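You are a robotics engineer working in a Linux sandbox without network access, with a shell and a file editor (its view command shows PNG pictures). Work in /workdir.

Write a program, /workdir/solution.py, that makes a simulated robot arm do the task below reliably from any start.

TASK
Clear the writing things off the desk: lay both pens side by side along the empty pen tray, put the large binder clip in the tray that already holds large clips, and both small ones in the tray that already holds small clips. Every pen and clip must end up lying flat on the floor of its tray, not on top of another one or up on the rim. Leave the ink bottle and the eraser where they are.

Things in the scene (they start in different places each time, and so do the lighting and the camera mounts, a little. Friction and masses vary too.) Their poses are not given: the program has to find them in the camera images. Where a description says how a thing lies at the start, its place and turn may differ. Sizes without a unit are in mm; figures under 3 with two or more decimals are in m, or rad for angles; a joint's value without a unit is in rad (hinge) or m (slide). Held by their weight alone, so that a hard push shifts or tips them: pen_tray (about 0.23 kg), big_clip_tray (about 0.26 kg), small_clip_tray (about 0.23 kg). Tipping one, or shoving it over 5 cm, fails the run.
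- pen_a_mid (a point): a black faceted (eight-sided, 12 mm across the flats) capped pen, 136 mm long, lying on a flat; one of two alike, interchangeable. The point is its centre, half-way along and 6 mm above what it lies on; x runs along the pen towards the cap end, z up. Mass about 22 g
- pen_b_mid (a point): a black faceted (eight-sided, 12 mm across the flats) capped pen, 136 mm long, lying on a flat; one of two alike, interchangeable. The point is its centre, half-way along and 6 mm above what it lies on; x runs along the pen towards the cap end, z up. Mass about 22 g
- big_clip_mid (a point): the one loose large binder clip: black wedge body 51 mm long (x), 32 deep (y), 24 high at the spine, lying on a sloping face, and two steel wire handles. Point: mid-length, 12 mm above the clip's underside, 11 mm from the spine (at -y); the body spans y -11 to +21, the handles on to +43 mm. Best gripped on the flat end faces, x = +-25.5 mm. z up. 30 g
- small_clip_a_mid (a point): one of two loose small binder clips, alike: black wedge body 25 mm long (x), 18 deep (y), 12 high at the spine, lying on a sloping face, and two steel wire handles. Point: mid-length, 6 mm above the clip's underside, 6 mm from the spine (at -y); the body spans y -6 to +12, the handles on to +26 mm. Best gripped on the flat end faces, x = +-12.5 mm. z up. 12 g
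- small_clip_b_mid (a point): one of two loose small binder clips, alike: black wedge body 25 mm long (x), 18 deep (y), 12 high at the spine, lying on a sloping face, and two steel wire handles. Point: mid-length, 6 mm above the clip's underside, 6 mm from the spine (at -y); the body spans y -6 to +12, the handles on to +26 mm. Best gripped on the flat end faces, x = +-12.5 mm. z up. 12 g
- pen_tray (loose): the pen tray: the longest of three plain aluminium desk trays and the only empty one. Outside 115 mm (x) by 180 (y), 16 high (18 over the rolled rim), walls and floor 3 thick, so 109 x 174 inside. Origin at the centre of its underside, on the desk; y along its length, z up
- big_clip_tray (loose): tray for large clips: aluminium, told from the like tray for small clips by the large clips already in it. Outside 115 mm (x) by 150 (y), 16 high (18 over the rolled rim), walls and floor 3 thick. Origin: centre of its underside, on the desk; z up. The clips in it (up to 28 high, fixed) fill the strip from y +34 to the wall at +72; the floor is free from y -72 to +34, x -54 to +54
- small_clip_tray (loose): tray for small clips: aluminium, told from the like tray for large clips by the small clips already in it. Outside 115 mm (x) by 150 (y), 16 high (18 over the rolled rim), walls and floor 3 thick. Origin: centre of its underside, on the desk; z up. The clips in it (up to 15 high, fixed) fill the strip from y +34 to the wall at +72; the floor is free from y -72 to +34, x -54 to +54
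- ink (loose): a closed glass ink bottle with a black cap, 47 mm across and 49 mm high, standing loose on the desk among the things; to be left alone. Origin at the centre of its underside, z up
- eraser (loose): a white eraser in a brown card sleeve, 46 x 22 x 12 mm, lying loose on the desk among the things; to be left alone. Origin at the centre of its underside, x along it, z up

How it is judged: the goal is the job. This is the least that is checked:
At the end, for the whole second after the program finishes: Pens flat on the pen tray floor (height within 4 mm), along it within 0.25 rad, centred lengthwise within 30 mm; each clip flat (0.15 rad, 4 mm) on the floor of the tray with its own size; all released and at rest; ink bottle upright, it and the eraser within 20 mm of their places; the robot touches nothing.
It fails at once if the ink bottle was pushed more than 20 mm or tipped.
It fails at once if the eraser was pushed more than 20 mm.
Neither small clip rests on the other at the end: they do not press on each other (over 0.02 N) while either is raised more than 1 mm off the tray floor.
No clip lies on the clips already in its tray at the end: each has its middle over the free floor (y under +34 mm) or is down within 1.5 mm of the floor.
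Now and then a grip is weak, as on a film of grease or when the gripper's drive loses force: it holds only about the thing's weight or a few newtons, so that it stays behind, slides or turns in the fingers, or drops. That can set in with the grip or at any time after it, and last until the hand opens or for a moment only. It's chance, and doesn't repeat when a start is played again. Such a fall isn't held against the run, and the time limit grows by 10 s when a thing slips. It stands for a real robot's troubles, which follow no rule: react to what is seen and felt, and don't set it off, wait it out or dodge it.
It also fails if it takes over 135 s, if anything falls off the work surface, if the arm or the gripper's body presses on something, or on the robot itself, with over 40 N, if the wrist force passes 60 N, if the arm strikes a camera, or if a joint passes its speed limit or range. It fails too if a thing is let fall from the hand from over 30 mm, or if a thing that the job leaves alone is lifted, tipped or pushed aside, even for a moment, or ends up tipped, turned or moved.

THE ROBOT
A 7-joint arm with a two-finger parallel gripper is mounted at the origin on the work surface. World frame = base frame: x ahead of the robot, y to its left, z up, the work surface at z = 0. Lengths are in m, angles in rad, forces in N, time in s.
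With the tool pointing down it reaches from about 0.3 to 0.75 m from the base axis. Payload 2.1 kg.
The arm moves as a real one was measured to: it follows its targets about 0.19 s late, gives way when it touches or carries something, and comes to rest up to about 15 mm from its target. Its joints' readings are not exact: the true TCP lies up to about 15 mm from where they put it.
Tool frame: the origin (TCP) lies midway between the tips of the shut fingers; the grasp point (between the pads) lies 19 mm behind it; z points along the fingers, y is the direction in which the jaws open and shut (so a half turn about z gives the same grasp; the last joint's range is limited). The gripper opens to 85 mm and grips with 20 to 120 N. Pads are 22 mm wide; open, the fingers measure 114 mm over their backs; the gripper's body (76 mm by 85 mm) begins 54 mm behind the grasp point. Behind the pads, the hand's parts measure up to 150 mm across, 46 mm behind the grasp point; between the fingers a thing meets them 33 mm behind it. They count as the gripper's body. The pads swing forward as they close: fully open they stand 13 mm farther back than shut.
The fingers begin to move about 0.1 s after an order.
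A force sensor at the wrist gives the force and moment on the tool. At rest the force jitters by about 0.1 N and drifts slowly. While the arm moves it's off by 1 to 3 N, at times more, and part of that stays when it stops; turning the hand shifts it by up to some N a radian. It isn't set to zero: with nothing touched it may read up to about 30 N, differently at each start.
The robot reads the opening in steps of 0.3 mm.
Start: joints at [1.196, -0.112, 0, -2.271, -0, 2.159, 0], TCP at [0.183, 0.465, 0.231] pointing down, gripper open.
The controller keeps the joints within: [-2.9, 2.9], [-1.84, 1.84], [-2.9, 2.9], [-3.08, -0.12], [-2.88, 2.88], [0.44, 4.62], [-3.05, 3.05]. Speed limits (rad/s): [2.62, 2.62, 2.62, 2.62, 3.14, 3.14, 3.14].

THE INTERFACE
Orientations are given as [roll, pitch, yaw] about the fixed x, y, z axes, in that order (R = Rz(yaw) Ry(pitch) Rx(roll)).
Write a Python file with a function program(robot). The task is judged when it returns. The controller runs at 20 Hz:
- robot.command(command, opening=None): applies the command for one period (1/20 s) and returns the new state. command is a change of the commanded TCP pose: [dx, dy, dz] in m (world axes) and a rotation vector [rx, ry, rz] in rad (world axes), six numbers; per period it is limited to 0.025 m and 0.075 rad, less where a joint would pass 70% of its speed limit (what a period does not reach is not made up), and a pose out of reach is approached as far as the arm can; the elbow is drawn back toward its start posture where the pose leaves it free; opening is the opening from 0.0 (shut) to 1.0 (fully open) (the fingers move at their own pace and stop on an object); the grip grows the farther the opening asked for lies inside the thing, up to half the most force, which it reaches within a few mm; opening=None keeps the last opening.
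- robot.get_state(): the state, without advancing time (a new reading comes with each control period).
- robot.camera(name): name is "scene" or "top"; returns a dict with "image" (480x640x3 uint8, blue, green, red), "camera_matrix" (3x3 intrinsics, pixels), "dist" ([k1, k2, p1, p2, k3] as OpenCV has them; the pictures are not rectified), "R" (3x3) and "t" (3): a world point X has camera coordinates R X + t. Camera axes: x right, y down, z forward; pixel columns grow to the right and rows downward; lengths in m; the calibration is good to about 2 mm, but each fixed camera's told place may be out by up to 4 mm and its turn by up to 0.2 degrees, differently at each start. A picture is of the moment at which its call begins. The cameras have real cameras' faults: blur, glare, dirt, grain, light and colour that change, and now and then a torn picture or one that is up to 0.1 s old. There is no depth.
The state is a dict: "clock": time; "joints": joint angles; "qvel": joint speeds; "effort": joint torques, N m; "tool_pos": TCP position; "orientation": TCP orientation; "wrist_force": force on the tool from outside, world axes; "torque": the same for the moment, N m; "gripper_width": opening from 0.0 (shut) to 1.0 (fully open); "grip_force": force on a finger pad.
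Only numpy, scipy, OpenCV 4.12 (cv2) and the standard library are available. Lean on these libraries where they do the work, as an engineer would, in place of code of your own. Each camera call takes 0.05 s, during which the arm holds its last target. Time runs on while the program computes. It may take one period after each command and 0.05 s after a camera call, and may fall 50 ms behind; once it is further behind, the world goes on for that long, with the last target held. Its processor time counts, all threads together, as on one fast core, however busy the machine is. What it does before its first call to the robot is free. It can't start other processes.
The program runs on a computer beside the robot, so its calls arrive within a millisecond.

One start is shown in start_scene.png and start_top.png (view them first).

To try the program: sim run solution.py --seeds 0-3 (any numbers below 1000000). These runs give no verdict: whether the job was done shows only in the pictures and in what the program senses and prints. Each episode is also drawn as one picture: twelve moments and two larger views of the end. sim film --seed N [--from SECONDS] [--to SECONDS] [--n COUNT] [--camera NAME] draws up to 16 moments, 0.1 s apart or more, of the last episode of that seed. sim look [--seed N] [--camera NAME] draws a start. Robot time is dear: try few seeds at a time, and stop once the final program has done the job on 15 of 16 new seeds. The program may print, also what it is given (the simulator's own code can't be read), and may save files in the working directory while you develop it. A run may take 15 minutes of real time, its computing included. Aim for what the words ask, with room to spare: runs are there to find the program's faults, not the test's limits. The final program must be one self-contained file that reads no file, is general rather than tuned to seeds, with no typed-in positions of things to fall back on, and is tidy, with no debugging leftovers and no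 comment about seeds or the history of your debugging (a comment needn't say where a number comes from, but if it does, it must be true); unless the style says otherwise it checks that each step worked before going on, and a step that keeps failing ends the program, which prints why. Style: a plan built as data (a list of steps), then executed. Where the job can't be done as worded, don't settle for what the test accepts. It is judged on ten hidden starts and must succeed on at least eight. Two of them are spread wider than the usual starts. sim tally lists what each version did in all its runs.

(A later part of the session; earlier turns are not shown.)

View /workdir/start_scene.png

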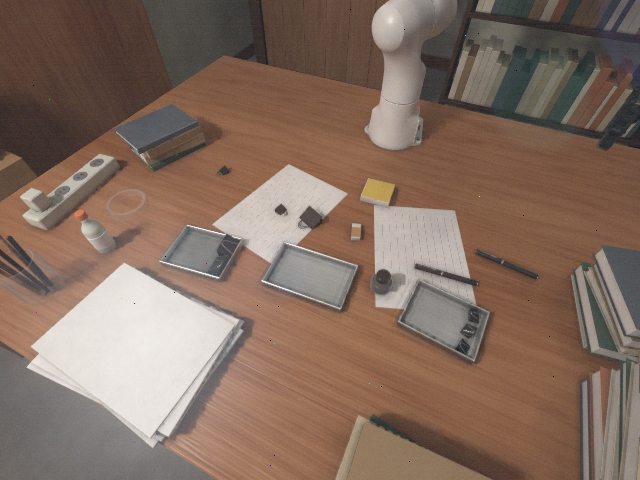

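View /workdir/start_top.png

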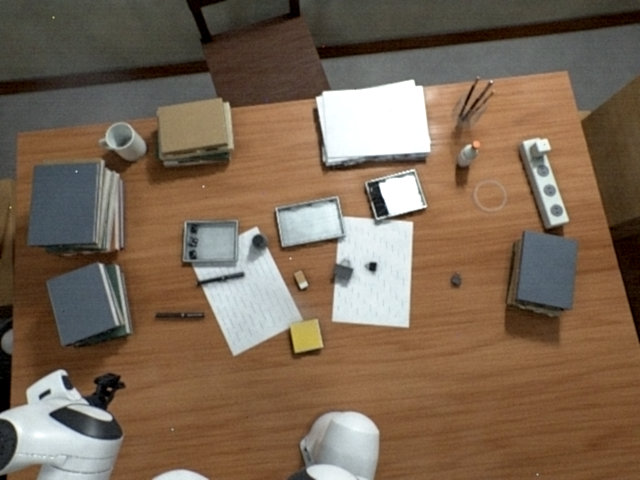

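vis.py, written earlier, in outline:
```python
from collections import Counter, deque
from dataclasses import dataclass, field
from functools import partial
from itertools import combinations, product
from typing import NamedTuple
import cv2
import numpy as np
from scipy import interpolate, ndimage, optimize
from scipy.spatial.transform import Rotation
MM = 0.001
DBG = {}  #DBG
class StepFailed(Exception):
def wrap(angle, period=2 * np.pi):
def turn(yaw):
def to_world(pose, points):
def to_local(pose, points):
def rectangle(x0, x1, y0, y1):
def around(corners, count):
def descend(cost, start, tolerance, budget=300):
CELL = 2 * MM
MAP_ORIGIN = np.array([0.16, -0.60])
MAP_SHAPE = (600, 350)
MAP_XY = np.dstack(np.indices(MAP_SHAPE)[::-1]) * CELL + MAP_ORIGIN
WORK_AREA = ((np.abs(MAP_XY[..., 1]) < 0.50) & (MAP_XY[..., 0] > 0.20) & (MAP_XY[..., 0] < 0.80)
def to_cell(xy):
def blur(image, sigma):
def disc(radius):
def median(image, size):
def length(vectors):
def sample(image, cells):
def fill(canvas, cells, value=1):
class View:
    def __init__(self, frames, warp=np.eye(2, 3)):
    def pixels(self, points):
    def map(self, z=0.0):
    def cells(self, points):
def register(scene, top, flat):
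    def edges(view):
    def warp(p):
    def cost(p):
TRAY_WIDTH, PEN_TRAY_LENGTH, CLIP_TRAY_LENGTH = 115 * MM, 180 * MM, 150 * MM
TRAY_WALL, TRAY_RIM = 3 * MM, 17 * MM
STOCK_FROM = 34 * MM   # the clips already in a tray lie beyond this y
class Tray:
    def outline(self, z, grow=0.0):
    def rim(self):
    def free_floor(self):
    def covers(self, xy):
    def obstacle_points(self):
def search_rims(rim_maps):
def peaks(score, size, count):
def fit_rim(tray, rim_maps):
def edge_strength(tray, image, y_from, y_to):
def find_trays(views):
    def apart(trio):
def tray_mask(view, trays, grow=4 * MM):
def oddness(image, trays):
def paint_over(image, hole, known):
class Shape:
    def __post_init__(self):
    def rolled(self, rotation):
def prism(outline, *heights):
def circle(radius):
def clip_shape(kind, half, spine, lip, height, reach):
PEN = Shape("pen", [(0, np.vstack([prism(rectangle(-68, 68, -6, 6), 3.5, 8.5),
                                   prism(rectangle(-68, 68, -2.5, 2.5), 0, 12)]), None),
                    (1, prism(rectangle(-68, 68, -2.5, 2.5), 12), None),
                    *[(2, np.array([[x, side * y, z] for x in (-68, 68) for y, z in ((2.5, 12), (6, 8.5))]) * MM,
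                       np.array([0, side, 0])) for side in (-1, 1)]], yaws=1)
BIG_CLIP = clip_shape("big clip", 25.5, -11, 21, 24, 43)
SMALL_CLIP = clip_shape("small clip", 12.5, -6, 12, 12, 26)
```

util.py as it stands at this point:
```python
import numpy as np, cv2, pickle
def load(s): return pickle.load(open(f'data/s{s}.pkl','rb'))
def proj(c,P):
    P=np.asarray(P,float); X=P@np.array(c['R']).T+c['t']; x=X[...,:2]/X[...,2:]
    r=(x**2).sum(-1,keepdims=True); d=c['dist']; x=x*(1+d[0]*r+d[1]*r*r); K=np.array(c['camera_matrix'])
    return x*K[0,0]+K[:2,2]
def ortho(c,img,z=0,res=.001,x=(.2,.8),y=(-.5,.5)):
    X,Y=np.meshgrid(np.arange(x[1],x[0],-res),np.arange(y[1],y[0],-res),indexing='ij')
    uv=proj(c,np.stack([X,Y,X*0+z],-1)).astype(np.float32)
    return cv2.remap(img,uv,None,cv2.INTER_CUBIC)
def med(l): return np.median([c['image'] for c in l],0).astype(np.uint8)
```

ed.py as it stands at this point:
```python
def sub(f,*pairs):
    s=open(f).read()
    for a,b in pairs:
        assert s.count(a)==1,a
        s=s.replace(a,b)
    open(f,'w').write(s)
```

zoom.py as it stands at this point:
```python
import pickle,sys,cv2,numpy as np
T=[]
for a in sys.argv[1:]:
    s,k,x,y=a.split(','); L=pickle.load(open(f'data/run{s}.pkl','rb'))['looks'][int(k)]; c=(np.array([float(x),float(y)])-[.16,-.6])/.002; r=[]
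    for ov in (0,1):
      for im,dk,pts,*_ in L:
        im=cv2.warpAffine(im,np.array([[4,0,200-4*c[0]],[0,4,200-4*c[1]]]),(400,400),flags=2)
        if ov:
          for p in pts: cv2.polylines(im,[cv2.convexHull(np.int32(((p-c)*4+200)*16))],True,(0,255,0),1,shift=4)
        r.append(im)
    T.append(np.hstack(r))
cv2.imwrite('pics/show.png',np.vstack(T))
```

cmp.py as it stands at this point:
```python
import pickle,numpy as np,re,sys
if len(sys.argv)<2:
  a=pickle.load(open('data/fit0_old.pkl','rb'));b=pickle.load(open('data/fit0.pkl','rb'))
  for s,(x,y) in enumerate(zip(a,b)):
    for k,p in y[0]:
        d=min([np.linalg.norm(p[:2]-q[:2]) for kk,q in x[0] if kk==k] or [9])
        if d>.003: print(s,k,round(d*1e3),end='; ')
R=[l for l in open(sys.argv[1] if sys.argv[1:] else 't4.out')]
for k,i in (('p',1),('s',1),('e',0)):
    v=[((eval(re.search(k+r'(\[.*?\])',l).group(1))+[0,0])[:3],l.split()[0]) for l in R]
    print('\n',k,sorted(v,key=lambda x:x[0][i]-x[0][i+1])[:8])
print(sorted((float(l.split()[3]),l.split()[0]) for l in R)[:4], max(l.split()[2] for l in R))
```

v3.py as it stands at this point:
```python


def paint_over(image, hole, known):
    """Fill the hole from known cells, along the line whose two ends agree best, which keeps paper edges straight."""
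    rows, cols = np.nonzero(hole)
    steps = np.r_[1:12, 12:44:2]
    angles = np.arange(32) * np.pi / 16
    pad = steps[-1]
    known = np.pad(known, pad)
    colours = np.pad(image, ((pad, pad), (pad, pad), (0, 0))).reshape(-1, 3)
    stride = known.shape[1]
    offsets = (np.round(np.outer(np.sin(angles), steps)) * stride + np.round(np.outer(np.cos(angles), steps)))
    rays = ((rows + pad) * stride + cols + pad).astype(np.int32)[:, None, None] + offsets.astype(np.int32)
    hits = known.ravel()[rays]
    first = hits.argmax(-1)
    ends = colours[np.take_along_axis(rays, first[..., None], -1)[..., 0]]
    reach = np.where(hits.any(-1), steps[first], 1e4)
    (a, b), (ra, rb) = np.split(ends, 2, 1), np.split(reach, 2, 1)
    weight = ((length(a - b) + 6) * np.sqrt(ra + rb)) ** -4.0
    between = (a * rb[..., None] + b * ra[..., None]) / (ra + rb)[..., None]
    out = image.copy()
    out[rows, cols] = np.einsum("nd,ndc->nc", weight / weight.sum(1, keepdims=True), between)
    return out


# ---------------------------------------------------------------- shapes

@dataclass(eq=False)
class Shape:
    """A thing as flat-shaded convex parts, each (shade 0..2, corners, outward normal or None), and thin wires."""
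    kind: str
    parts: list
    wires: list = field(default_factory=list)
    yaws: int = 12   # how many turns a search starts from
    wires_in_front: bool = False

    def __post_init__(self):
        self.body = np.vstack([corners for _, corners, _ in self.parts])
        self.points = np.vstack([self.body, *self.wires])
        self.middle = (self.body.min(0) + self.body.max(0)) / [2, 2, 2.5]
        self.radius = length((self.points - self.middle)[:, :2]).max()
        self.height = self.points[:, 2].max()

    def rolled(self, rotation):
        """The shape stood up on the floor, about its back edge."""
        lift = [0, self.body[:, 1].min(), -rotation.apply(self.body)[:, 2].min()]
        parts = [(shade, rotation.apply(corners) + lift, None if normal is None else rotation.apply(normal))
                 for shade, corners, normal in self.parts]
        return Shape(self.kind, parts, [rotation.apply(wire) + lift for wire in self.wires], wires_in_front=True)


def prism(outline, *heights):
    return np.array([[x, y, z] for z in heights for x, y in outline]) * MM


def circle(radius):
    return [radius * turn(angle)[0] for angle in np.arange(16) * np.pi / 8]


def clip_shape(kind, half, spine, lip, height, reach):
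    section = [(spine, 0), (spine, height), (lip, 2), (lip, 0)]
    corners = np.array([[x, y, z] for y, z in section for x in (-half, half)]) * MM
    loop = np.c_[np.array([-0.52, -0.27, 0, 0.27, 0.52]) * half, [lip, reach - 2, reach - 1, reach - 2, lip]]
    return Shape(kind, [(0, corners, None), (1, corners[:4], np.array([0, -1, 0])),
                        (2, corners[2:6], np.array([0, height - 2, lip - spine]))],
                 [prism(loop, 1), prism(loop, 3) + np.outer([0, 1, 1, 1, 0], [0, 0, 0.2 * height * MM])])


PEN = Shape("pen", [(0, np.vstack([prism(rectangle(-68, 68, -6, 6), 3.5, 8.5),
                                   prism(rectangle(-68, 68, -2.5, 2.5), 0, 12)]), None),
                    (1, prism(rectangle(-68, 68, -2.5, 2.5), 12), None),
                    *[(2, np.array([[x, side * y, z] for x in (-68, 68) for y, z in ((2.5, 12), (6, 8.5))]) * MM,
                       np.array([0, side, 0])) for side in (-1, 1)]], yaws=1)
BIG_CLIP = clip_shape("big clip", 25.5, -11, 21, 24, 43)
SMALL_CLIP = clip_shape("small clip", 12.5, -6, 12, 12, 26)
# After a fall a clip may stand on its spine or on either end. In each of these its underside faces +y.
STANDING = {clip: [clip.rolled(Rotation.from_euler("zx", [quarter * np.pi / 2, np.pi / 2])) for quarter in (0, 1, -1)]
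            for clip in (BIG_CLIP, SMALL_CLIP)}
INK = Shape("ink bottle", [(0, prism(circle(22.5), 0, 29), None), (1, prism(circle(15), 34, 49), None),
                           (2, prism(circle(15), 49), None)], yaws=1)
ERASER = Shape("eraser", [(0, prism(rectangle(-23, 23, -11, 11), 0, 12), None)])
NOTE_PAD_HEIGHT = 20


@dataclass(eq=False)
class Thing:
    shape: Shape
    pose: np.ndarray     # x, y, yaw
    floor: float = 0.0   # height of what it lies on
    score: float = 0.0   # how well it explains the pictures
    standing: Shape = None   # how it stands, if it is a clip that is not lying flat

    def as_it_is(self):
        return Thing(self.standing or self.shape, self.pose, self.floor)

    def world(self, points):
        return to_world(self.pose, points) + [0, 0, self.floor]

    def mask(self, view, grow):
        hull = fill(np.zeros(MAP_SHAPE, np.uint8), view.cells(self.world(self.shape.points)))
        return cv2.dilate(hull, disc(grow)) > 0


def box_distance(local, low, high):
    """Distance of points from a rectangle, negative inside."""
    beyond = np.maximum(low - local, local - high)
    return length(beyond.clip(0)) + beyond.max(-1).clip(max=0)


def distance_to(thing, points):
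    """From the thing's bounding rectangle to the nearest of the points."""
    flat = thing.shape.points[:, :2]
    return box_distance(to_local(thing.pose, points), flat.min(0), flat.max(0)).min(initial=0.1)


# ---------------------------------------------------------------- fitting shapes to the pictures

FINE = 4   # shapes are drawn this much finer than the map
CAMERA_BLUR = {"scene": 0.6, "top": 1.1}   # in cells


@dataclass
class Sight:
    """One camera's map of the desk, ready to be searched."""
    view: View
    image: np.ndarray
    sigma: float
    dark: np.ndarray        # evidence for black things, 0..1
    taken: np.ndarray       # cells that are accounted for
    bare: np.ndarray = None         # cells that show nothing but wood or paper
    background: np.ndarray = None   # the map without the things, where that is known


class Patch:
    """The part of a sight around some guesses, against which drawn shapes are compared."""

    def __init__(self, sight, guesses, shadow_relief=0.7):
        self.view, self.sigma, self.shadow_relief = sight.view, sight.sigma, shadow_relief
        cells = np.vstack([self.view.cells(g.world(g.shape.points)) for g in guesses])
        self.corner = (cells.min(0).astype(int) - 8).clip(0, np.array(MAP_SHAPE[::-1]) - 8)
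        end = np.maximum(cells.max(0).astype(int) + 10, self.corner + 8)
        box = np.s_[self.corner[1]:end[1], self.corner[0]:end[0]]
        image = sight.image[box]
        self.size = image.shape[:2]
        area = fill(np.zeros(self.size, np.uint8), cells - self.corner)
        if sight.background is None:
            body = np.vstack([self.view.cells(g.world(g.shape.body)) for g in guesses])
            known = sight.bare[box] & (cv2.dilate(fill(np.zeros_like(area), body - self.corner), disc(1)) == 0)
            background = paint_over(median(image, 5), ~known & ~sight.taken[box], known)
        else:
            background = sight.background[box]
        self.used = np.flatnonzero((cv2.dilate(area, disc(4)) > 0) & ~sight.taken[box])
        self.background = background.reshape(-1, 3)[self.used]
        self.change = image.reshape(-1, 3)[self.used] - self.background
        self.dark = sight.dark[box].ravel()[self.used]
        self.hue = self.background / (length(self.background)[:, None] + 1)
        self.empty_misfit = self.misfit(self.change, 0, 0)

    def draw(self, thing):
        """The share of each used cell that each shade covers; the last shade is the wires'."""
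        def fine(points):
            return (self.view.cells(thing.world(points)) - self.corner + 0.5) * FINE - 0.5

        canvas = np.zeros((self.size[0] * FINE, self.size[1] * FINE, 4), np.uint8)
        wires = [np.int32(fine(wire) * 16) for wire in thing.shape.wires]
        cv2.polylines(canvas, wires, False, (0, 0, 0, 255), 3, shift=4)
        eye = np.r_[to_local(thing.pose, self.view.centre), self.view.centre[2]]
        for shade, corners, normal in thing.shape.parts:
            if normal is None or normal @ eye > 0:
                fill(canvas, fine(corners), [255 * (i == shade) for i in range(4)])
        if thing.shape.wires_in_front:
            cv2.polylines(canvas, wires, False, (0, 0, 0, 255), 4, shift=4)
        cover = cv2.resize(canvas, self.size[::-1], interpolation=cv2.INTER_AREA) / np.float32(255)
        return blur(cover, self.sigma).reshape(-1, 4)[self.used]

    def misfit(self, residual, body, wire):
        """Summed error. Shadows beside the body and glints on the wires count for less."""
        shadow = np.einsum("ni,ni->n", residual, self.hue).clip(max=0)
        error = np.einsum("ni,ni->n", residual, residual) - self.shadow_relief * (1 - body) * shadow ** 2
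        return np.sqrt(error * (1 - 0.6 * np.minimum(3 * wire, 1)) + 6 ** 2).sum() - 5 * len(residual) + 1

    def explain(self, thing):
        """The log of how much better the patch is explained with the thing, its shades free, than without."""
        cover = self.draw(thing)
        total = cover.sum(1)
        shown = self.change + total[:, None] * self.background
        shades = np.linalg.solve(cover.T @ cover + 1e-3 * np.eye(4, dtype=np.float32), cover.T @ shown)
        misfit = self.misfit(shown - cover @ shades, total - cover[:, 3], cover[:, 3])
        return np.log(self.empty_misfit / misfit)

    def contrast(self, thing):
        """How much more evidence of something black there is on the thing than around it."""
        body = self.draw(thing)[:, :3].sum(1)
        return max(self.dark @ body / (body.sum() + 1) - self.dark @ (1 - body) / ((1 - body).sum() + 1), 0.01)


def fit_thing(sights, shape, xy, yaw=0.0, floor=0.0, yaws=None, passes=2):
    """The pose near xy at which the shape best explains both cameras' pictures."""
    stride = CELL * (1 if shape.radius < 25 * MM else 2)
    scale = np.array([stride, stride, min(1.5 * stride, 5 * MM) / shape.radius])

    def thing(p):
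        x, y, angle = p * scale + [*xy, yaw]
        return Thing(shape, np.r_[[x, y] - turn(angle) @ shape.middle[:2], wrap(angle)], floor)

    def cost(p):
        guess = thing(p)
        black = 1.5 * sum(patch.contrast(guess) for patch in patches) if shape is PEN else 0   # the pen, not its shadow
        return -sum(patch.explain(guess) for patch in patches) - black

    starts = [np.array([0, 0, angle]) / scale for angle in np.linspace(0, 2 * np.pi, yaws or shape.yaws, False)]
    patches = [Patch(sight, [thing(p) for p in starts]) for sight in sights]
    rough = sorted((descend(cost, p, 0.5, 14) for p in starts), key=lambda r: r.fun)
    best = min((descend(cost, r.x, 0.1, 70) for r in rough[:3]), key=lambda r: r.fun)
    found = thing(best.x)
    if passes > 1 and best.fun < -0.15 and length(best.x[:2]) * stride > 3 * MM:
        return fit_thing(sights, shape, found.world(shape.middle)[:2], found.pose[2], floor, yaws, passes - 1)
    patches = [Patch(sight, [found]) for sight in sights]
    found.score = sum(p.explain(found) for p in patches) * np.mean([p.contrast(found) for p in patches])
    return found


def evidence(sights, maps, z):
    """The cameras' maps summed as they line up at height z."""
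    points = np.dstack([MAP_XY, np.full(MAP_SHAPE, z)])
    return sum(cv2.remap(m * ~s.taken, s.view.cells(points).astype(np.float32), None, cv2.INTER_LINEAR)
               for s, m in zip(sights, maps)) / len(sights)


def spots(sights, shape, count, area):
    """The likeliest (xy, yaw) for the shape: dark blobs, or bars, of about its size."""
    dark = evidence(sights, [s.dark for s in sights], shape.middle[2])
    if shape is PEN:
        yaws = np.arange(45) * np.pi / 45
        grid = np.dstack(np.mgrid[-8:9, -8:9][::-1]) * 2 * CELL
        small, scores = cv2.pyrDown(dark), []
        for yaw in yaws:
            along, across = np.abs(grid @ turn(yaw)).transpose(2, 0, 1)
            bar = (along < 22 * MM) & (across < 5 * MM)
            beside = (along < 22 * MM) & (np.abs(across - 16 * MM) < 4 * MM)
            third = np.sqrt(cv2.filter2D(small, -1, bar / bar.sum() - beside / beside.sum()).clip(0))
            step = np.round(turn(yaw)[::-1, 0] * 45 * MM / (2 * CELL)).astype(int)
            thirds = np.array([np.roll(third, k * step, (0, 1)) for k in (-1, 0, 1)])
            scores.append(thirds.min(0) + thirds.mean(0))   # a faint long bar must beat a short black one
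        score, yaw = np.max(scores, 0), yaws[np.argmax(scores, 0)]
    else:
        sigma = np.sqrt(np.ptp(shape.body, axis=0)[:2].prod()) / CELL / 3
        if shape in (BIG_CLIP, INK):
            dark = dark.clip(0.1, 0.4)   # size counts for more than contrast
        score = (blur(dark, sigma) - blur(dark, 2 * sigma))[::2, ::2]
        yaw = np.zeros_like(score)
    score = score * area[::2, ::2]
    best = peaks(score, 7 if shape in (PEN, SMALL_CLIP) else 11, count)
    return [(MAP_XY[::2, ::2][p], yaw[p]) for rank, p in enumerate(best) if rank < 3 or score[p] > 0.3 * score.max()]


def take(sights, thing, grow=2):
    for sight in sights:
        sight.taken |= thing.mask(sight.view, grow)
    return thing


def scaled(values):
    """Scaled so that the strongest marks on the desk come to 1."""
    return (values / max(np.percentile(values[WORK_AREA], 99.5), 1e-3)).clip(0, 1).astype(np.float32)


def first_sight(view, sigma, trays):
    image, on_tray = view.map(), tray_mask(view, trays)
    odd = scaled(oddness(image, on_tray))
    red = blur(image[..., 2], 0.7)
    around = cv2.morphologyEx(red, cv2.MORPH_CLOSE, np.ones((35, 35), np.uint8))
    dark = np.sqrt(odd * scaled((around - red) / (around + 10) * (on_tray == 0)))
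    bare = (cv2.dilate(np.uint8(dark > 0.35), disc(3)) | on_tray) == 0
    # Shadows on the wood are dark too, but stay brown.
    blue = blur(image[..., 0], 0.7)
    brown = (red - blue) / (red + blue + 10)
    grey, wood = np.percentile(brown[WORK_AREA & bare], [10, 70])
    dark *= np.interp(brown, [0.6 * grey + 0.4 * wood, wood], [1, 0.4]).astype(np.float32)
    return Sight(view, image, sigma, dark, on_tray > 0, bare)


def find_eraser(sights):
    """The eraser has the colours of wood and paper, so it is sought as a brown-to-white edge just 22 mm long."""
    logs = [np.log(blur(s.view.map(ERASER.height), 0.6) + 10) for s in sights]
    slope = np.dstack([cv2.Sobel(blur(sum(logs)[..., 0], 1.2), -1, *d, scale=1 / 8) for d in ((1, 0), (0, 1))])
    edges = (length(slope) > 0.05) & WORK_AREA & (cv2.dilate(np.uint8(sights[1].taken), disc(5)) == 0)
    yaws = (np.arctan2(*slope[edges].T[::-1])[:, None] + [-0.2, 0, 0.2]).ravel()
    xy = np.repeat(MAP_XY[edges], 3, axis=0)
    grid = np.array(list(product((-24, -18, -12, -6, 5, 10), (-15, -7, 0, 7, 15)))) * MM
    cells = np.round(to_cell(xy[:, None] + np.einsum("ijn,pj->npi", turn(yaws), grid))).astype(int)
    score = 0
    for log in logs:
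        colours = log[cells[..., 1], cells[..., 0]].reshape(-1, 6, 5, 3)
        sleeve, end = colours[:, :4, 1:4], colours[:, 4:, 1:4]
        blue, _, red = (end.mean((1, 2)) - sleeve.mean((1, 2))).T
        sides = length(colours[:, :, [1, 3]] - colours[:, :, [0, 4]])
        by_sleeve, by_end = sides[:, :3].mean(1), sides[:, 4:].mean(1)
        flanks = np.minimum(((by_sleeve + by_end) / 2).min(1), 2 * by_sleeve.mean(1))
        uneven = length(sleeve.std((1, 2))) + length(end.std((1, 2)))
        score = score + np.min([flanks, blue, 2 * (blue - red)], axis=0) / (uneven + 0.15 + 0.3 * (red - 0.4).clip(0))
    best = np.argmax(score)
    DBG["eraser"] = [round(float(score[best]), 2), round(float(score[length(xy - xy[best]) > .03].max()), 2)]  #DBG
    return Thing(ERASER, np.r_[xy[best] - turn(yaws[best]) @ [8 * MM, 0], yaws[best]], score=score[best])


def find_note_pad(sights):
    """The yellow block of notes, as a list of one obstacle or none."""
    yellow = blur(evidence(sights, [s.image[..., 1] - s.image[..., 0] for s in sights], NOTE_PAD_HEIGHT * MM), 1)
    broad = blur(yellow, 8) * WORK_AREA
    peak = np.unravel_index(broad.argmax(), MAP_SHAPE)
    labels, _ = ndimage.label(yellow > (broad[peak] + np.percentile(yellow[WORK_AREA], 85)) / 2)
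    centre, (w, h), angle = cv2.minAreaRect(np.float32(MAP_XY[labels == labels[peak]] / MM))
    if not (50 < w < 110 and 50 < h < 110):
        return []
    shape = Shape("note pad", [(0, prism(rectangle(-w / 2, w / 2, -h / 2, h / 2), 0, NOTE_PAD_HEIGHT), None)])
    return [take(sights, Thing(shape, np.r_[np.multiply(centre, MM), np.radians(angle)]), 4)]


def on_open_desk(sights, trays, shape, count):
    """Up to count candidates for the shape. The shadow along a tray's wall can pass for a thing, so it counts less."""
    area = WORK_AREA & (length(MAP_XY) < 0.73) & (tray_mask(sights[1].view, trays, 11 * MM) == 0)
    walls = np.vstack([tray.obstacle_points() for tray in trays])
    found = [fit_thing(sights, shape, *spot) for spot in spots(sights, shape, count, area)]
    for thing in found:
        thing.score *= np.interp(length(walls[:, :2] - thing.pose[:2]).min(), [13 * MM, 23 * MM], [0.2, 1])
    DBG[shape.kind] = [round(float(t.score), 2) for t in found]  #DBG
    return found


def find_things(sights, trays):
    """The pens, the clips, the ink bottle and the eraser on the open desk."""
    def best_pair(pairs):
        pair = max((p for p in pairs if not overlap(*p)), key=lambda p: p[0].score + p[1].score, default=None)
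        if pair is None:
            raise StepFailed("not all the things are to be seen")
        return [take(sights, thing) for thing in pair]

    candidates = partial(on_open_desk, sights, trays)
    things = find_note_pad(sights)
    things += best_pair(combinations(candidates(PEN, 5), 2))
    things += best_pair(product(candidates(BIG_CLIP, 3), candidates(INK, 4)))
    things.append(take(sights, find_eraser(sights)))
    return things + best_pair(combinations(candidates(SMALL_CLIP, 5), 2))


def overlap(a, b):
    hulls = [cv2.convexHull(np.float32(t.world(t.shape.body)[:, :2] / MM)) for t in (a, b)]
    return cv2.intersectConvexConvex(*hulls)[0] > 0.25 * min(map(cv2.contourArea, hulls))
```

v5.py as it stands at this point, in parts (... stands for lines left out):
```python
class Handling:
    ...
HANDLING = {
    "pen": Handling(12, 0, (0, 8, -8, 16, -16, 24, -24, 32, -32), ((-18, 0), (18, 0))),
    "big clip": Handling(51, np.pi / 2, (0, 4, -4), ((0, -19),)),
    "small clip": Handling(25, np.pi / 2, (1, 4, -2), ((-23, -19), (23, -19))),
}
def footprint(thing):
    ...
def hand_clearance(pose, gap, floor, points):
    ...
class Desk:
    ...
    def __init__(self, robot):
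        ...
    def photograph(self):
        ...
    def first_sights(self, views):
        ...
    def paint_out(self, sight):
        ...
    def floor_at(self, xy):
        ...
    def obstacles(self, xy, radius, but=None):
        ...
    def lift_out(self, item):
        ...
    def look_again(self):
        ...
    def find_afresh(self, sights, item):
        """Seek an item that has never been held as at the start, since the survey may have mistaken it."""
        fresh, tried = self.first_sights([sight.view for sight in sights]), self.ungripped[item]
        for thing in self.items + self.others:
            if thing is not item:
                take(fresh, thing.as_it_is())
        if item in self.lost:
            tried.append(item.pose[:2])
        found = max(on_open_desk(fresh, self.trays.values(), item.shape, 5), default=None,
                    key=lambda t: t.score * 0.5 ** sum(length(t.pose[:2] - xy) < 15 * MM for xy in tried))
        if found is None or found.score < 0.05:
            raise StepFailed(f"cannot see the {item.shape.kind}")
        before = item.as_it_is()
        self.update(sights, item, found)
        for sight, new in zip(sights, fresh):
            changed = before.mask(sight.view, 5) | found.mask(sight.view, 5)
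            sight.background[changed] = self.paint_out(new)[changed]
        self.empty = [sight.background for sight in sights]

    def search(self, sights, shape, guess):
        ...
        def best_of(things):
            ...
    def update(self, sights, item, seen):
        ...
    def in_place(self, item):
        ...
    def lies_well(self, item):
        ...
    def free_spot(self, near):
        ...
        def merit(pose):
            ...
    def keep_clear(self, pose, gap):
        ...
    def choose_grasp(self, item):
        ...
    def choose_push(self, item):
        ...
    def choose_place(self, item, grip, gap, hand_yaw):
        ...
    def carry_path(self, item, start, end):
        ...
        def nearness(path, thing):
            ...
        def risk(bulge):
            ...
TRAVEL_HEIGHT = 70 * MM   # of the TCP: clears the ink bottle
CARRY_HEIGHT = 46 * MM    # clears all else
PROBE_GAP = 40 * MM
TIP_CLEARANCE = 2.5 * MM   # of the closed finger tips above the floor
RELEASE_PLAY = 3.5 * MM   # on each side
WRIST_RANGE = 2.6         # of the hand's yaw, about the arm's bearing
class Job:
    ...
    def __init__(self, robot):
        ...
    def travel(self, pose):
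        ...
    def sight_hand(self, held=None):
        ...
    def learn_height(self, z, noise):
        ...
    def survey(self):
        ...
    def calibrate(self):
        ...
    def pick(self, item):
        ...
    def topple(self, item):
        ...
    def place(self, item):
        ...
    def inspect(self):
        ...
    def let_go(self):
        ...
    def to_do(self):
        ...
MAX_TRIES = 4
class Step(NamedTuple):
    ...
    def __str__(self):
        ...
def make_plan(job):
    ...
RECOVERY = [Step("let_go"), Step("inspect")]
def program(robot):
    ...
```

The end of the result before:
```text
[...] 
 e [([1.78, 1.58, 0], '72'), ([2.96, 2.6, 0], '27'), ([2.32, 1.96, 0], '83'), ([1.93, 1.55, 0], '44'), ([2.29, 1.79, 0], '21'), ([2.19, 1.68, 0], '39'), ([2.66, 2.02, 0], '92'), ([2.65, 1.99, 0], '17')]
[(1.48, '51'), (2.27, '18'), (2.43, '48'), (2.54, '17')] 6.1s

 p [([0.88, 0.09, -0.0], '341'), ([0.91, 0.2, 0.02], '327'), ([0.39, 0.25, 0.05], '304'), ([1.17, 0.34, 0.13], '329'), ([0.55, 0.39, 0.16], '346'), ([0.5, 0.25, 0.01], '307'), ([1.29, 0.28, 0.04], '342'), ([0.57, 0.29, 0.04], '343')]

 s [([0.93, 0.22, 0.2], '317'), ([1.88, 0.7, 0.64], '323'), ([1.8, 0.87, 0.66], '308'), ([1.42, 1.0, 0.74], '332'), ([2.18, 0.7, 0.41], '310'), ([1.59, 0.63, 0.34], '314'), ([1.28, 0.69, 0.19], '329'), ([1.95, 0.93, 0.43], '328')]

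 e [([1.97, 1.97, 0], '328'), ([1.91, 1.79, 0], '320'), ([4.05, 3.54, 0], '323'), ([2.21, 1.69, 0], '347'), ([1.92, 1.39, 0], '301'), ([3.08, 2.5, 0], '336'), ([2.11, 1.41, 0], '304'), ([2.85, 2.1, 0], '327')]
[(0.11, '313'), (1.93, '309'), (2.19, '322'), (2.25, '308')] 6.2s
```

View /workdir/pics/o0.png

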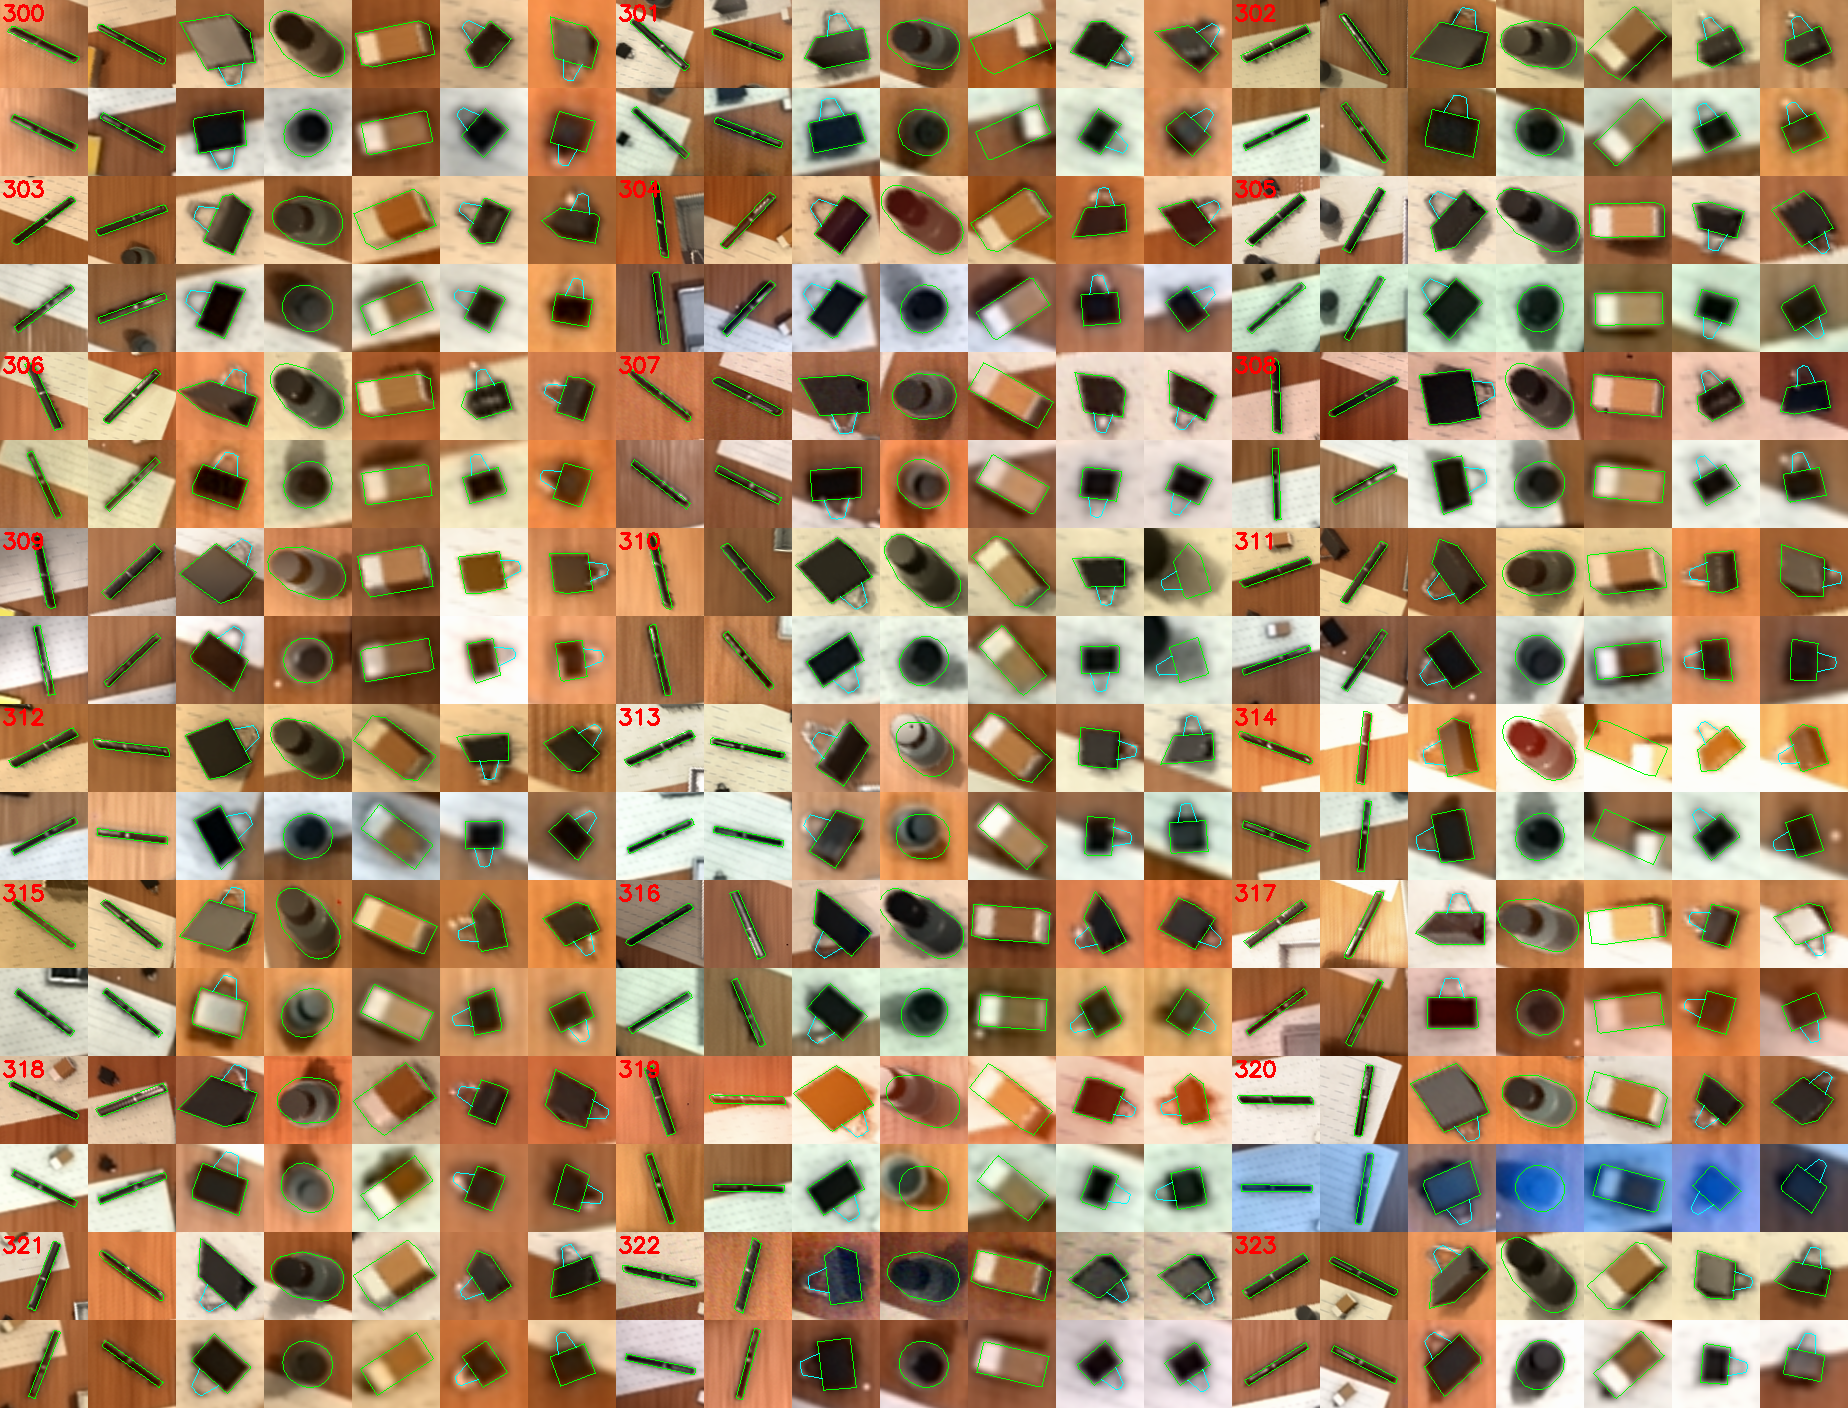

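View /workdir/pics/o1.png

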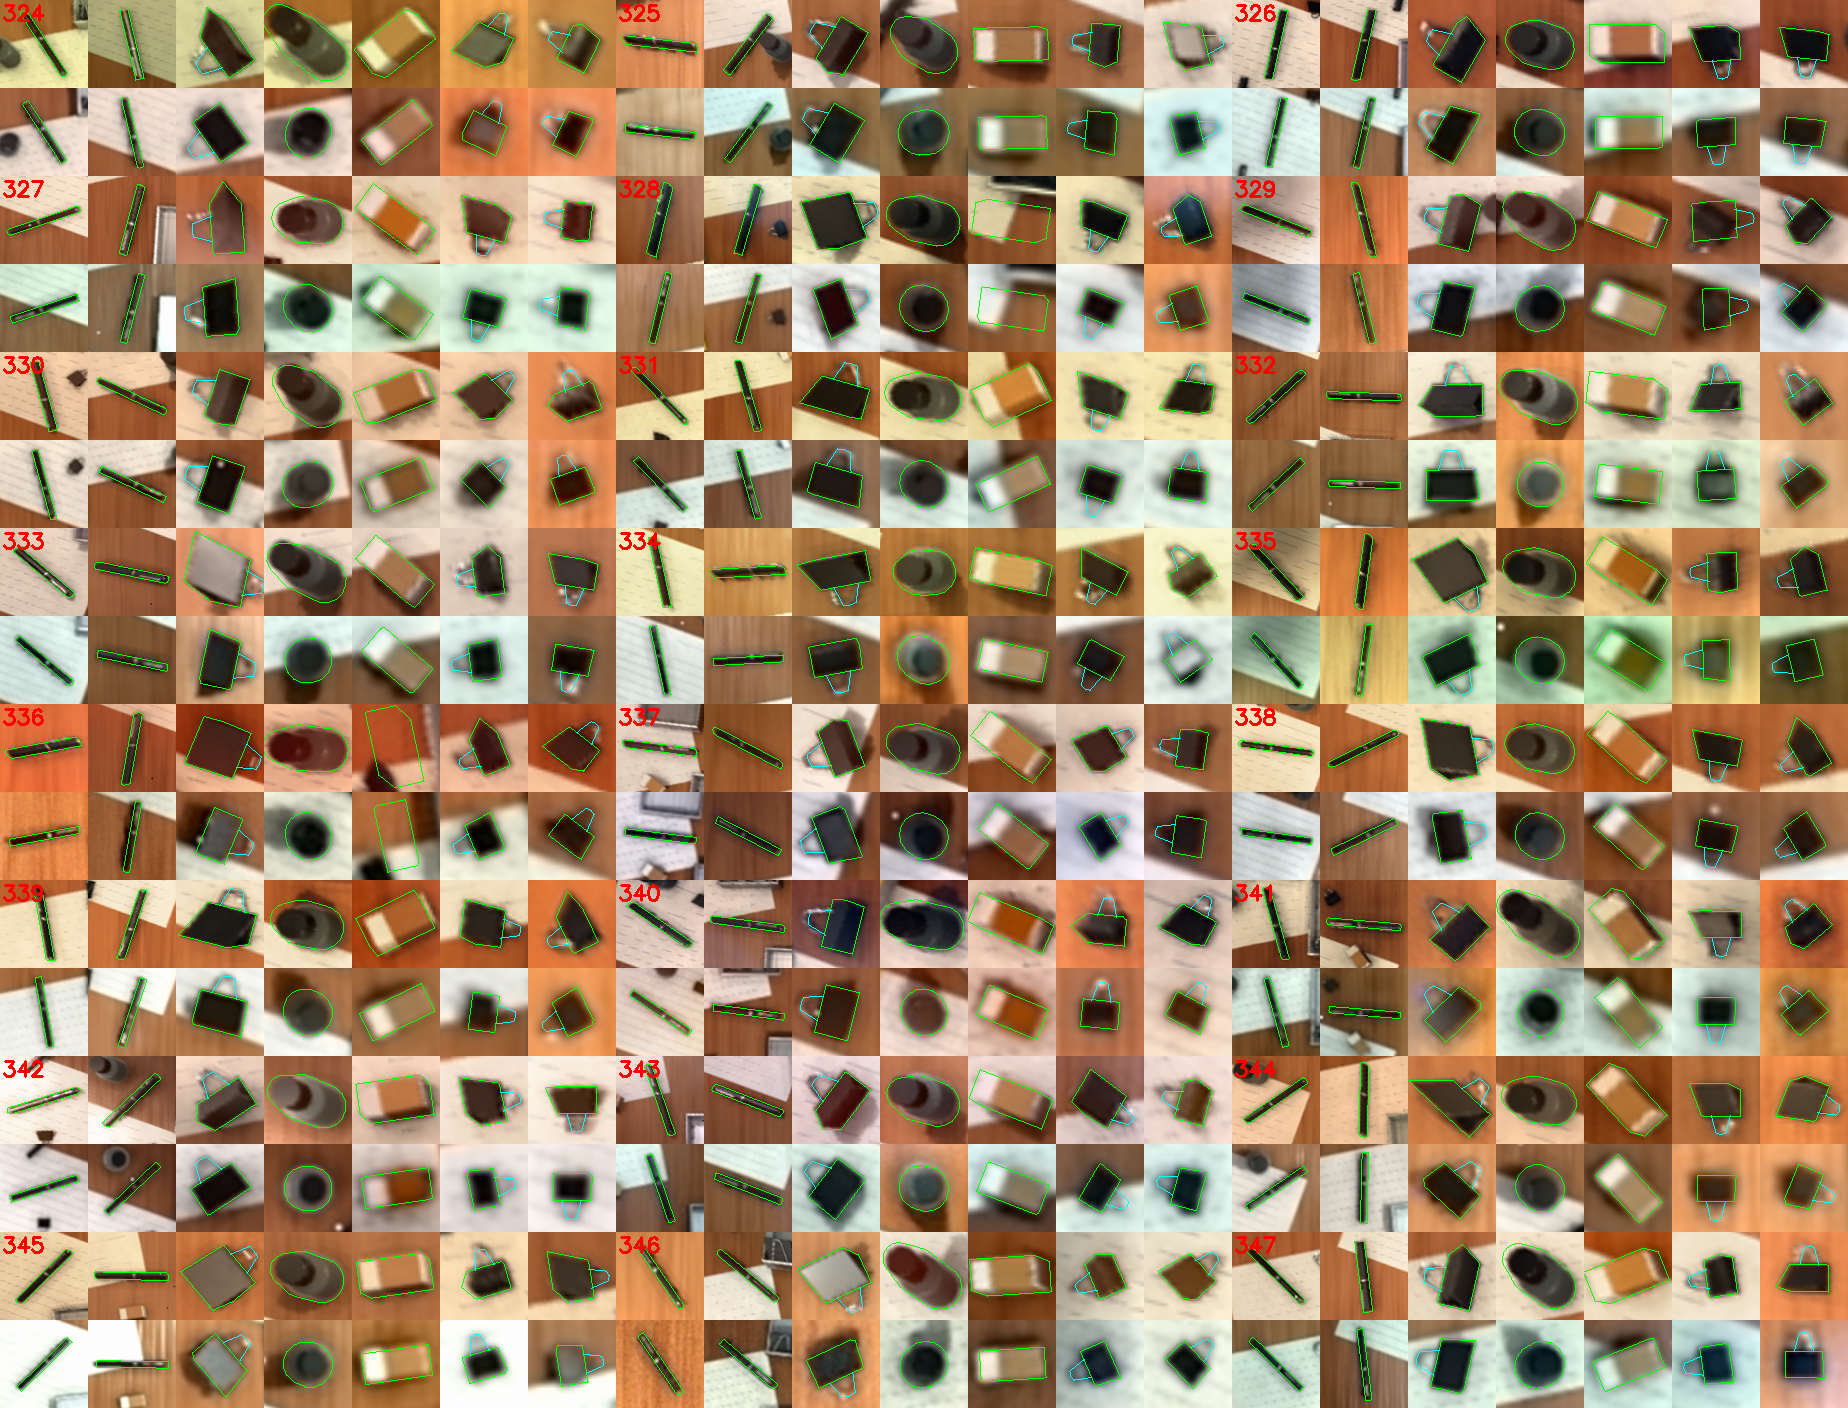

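```bash
cd /workdir; cat > t15.py <<'E'
from vis import *
import util,sys,pickle
from multiprocessing import Pool
def run(s):
    d=util.load(s); V=[View(d[n][:5]) for n in('scene','top')]
    tr=find_trays(V); rows=[]
    g=np.dstack(np.meshgrid(np.arange(-68,68,1.8),np.arange(-98,98,1.8)))*MM
    for v in V:
        m=v.map(TRAY_RIM)
        rows.append(np.hstack([cv2.remap(m,to_cell(to_world(t.pose,g)).astype(np.float32),None,1) for t in tr.values()]))
    im=np.vstack(rows).astype(np.uint8); cv2.putText(im,f"{s} {np.diff(DBG['cover'])[0]:.1f}",(2,50),0,.5,(0,0,255),2); return im
R=Pool(4).map(run,range(300,348))
cv2.imwrite('pics/show.png',np.vstack([np.hstack(R[i:i+8]) for i in range(0,48,8)]))
F=pickle.load(open('data/fit0.pkl','rb'))+pickle.load(open('data/fit300.pkl','rb'))
for a,b in (('small clip','ink bottle'),('small clip','eraser'),('small clip','big clip'),('big clip','eraser')):
    print(a,b,sorted((round(min(length(p[:2]-q[:2]) for k,p in f[0] if k==a for kk,q in f[0] if kk==b)*1e3),i) for i,f in enumerate(F))[:6])
E
OMP_NUM_THREADS=1 python3 t15.py; grep "^310\|^319\|^317" t4b.out
```

View /workdir/pics/show.png

```text
small clip ink bottle [(39, 106), (61, 124), (62, 14), (64, 39), (64, 42), (66, 63)]
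small clip eraser [(29, 132), (50, 17), (54, 57), (58, 48), (58, 106), (58, 130)]
small clip big clip [(64, 6), (69, 56), (75, 35), (76, 44), (77, 19), (78, 110)]
big clip eraser [(53, 110), (67, 86), (71, 18), (71, 126), (72, 39), (72, 88)]
310 n8 5.0s 4.41 p[0.36, 0.35, 0.02] b[3.1, 1.1, -0.01] i[1.49, 0.85, 0.03] e[3.58, 1.38] s[2.18, 0.7, 0.41]
317 n8 5.0s 3.49 p[0.72, 0.35, 0.03] b[1.97, 0.24, -0.03] i[0.41, 0.24, 0.01] e[2.91, 1.47] s[0.93, 0.22, 0.2]
319 n8 4.6s 3.60 p[0.53, 0.4, 0.07] b[1.93, 0.58, -0.01] i[0.57, 0.32, 0.12] e[3.21, 2.1] s[1.86, 1.0, 0.2]
```

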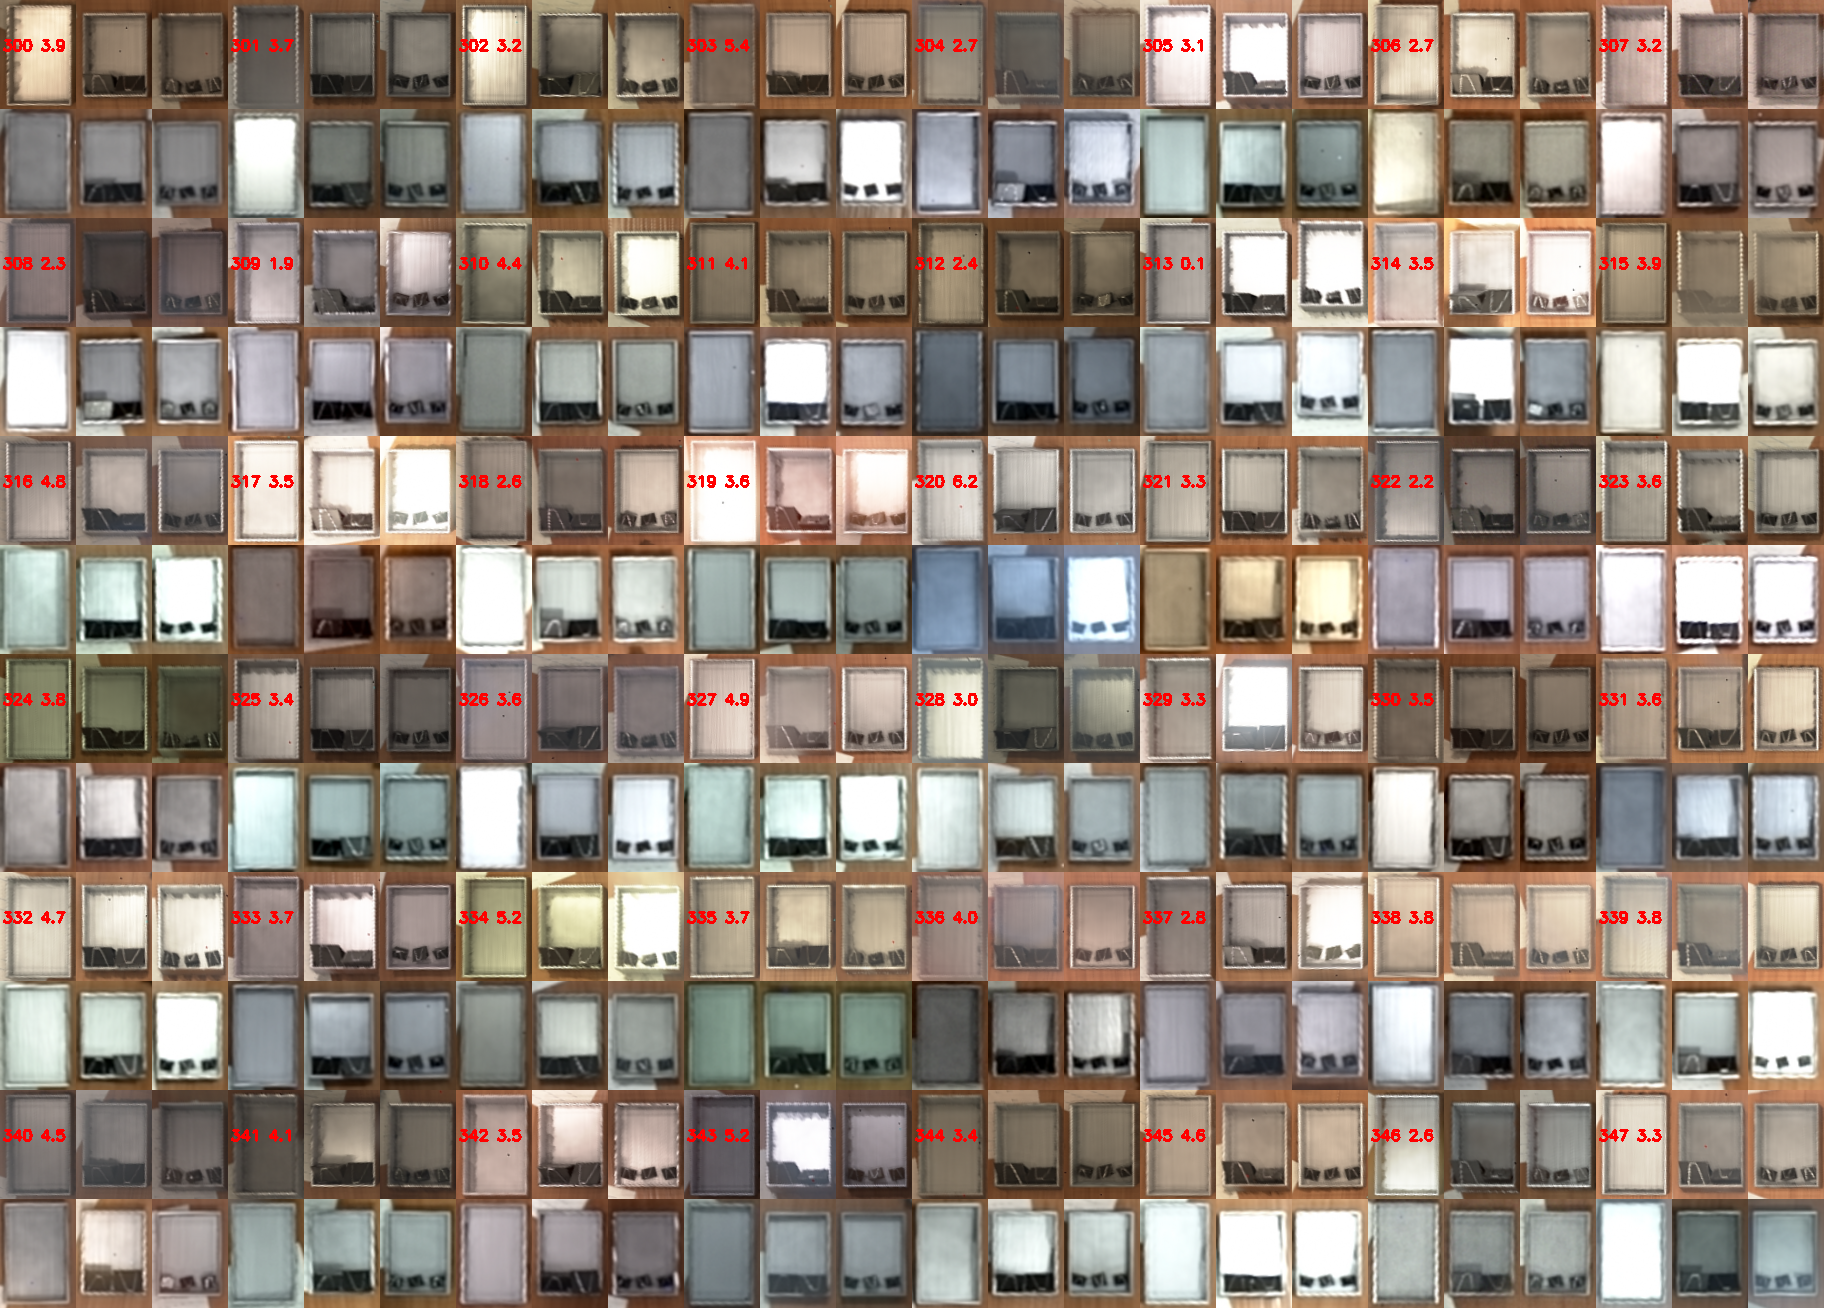

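```bash
cd /workdir; python3 - <<'E'
from ed import sub
sub('v3.py',
('''def on_open_desk(sights, trays, shape, count):
    """Up to count candidates for the shape. The shadow along a tray's wall can pass for a thing, so it counts less."""''',
'''def on_open_desk(sights, trays, shape, count, known=()):
    """Up to count candidates for the shape. One right by a tray or a known thing counts less: it may be a shadow."""'''),
("""[13 * MM, 23 * MM], [0.2, 1])
""","""[13 * MM, 23 * MM], [0.2, 1])
        for other in known:
            thing.score *= np.interp(length(other.pose[:2] - thing.pose[:2]), [40 * MM, 55 * MM], [0.3, 1])
"""),
("""    things.append(take(sights, find_eraser(sights)))
    return things + best_pair(combinations(candidates(SMALL_CLIP, 5), 2))""",
"""    things += best_pair(combinations(candidates(SMALL_CLIP, 6, things[-2:] + [find_eraser(sights)]), 2))
    return things + [take(sights, find_eraser(sights))]   # surer now that all else is accounted for"""))
sub('v5.py',("item.shape, 5), default=None","item.shape, 5, self.others), default=None"))
E
cat v1.py v2.py v3.py > vis.py; cp data/fit0.pkl data/fit0_old.pkl; cp data/fit300.pkl data/fit300_old.pkl
OMP_NUM_THREADS=1 python3 t4.py 0 96 > t4.out; python3 cmp.py; OMP_NUM_THREADS=1 python3 t4.py 300 348 > t4b.out; sed 's/fit0/fit300/g;s/t4.out/t4b.out/' cmp.py | python3
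```

```text

 p [([1.17, 0.68, 0.68], '12'), ([1.03, 0.64, 0.64], '54'), ([1.3, 1.25, 1.24], '16'), ([0.85, 0.24, 0.2], '8'), ([1.44, 0.16, 0.05], '71'), ([0.97, 0.16, 0.05], '83'), ([0.24, 0.17, 0.04], '27'), ([0.87, 0.26, 0.1], '94')]

 s [([0.81, 0.58, 0.39], '80'), ([1.32, 0.27, 0.07], '73'), ([1.41, 0.32, 0.1], '20'), ([1.57, 0.66, 0.34], '1'), ([1.88, 0.39, 0.05], '8'), ([1.06, 0.43, 0.07], '62'), ([1.42, 0.5, 0.13], '85'), ([1.52, 0.47, 0.0], '42')]

 e [([1.78, 1.58, 0], '72'), ([2.32, 1.96, 0], '83'), ([1.93, 1.55, 0], '44'), ([2.29, 1.79, 0], '21'), ([2.19, 1.68, 0], '39'), ([2.96, 2.32, 0], '27'), ([2.66, 2.02, 0], '92'), ([2.65, 1.99, 0], '17')]
[(1.48, '51'), (2.27, '18'), (2.43, '48'), (2.54, '17')] 6.5s
10 small clip 120; 36 eraser 199; 
 p [([0.88, 0.09, -0.0], '341'), ([0.91, 0.2, 0.02], '327'), ([0.39, 0.25, 0.05], '304'), ([1.17, 0.34, 0.13], '329'), ([0.55, 0.39, 0.16], '346'), ([0.5, 0.25, 0.01], '307'), ([1.29, 0.28, 0.04], '342'), ([0.57, 0.29, 0.04], '343')]

 s [([0.93, 0.22, 0.2], '317'), ([2.18, 0.41, 0.21], '310'), ([1.28, 0.69, 0.19], '329'), ([1.95, 0.93, 0.43], '328'), ([1.59, 0.63, 0.12], '314'), ([1.88, 0.7, 0.19], '323'), ([1.1, 0.69, 0.1], '334'), ([1.02, 0.65, 0.03], '336')]

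 e [([1.97, 1.97, 0], '328'), ([1.91, 1.79, 0], '320'), ([2.5, 2.24, 0], '336'), ([4.05, 3.54, 0], '323'), ([2.21, 1.69, 0], '347'), ([1.92, 1.39, 0], '301'), ([2.11, 1.41, 0], '304'), ([2.85, 2.1, 0], '327')]
[(0.11, '313'), (1.93, '309'), (2.19, '322'), (2.25, '308')] 7.1s
```

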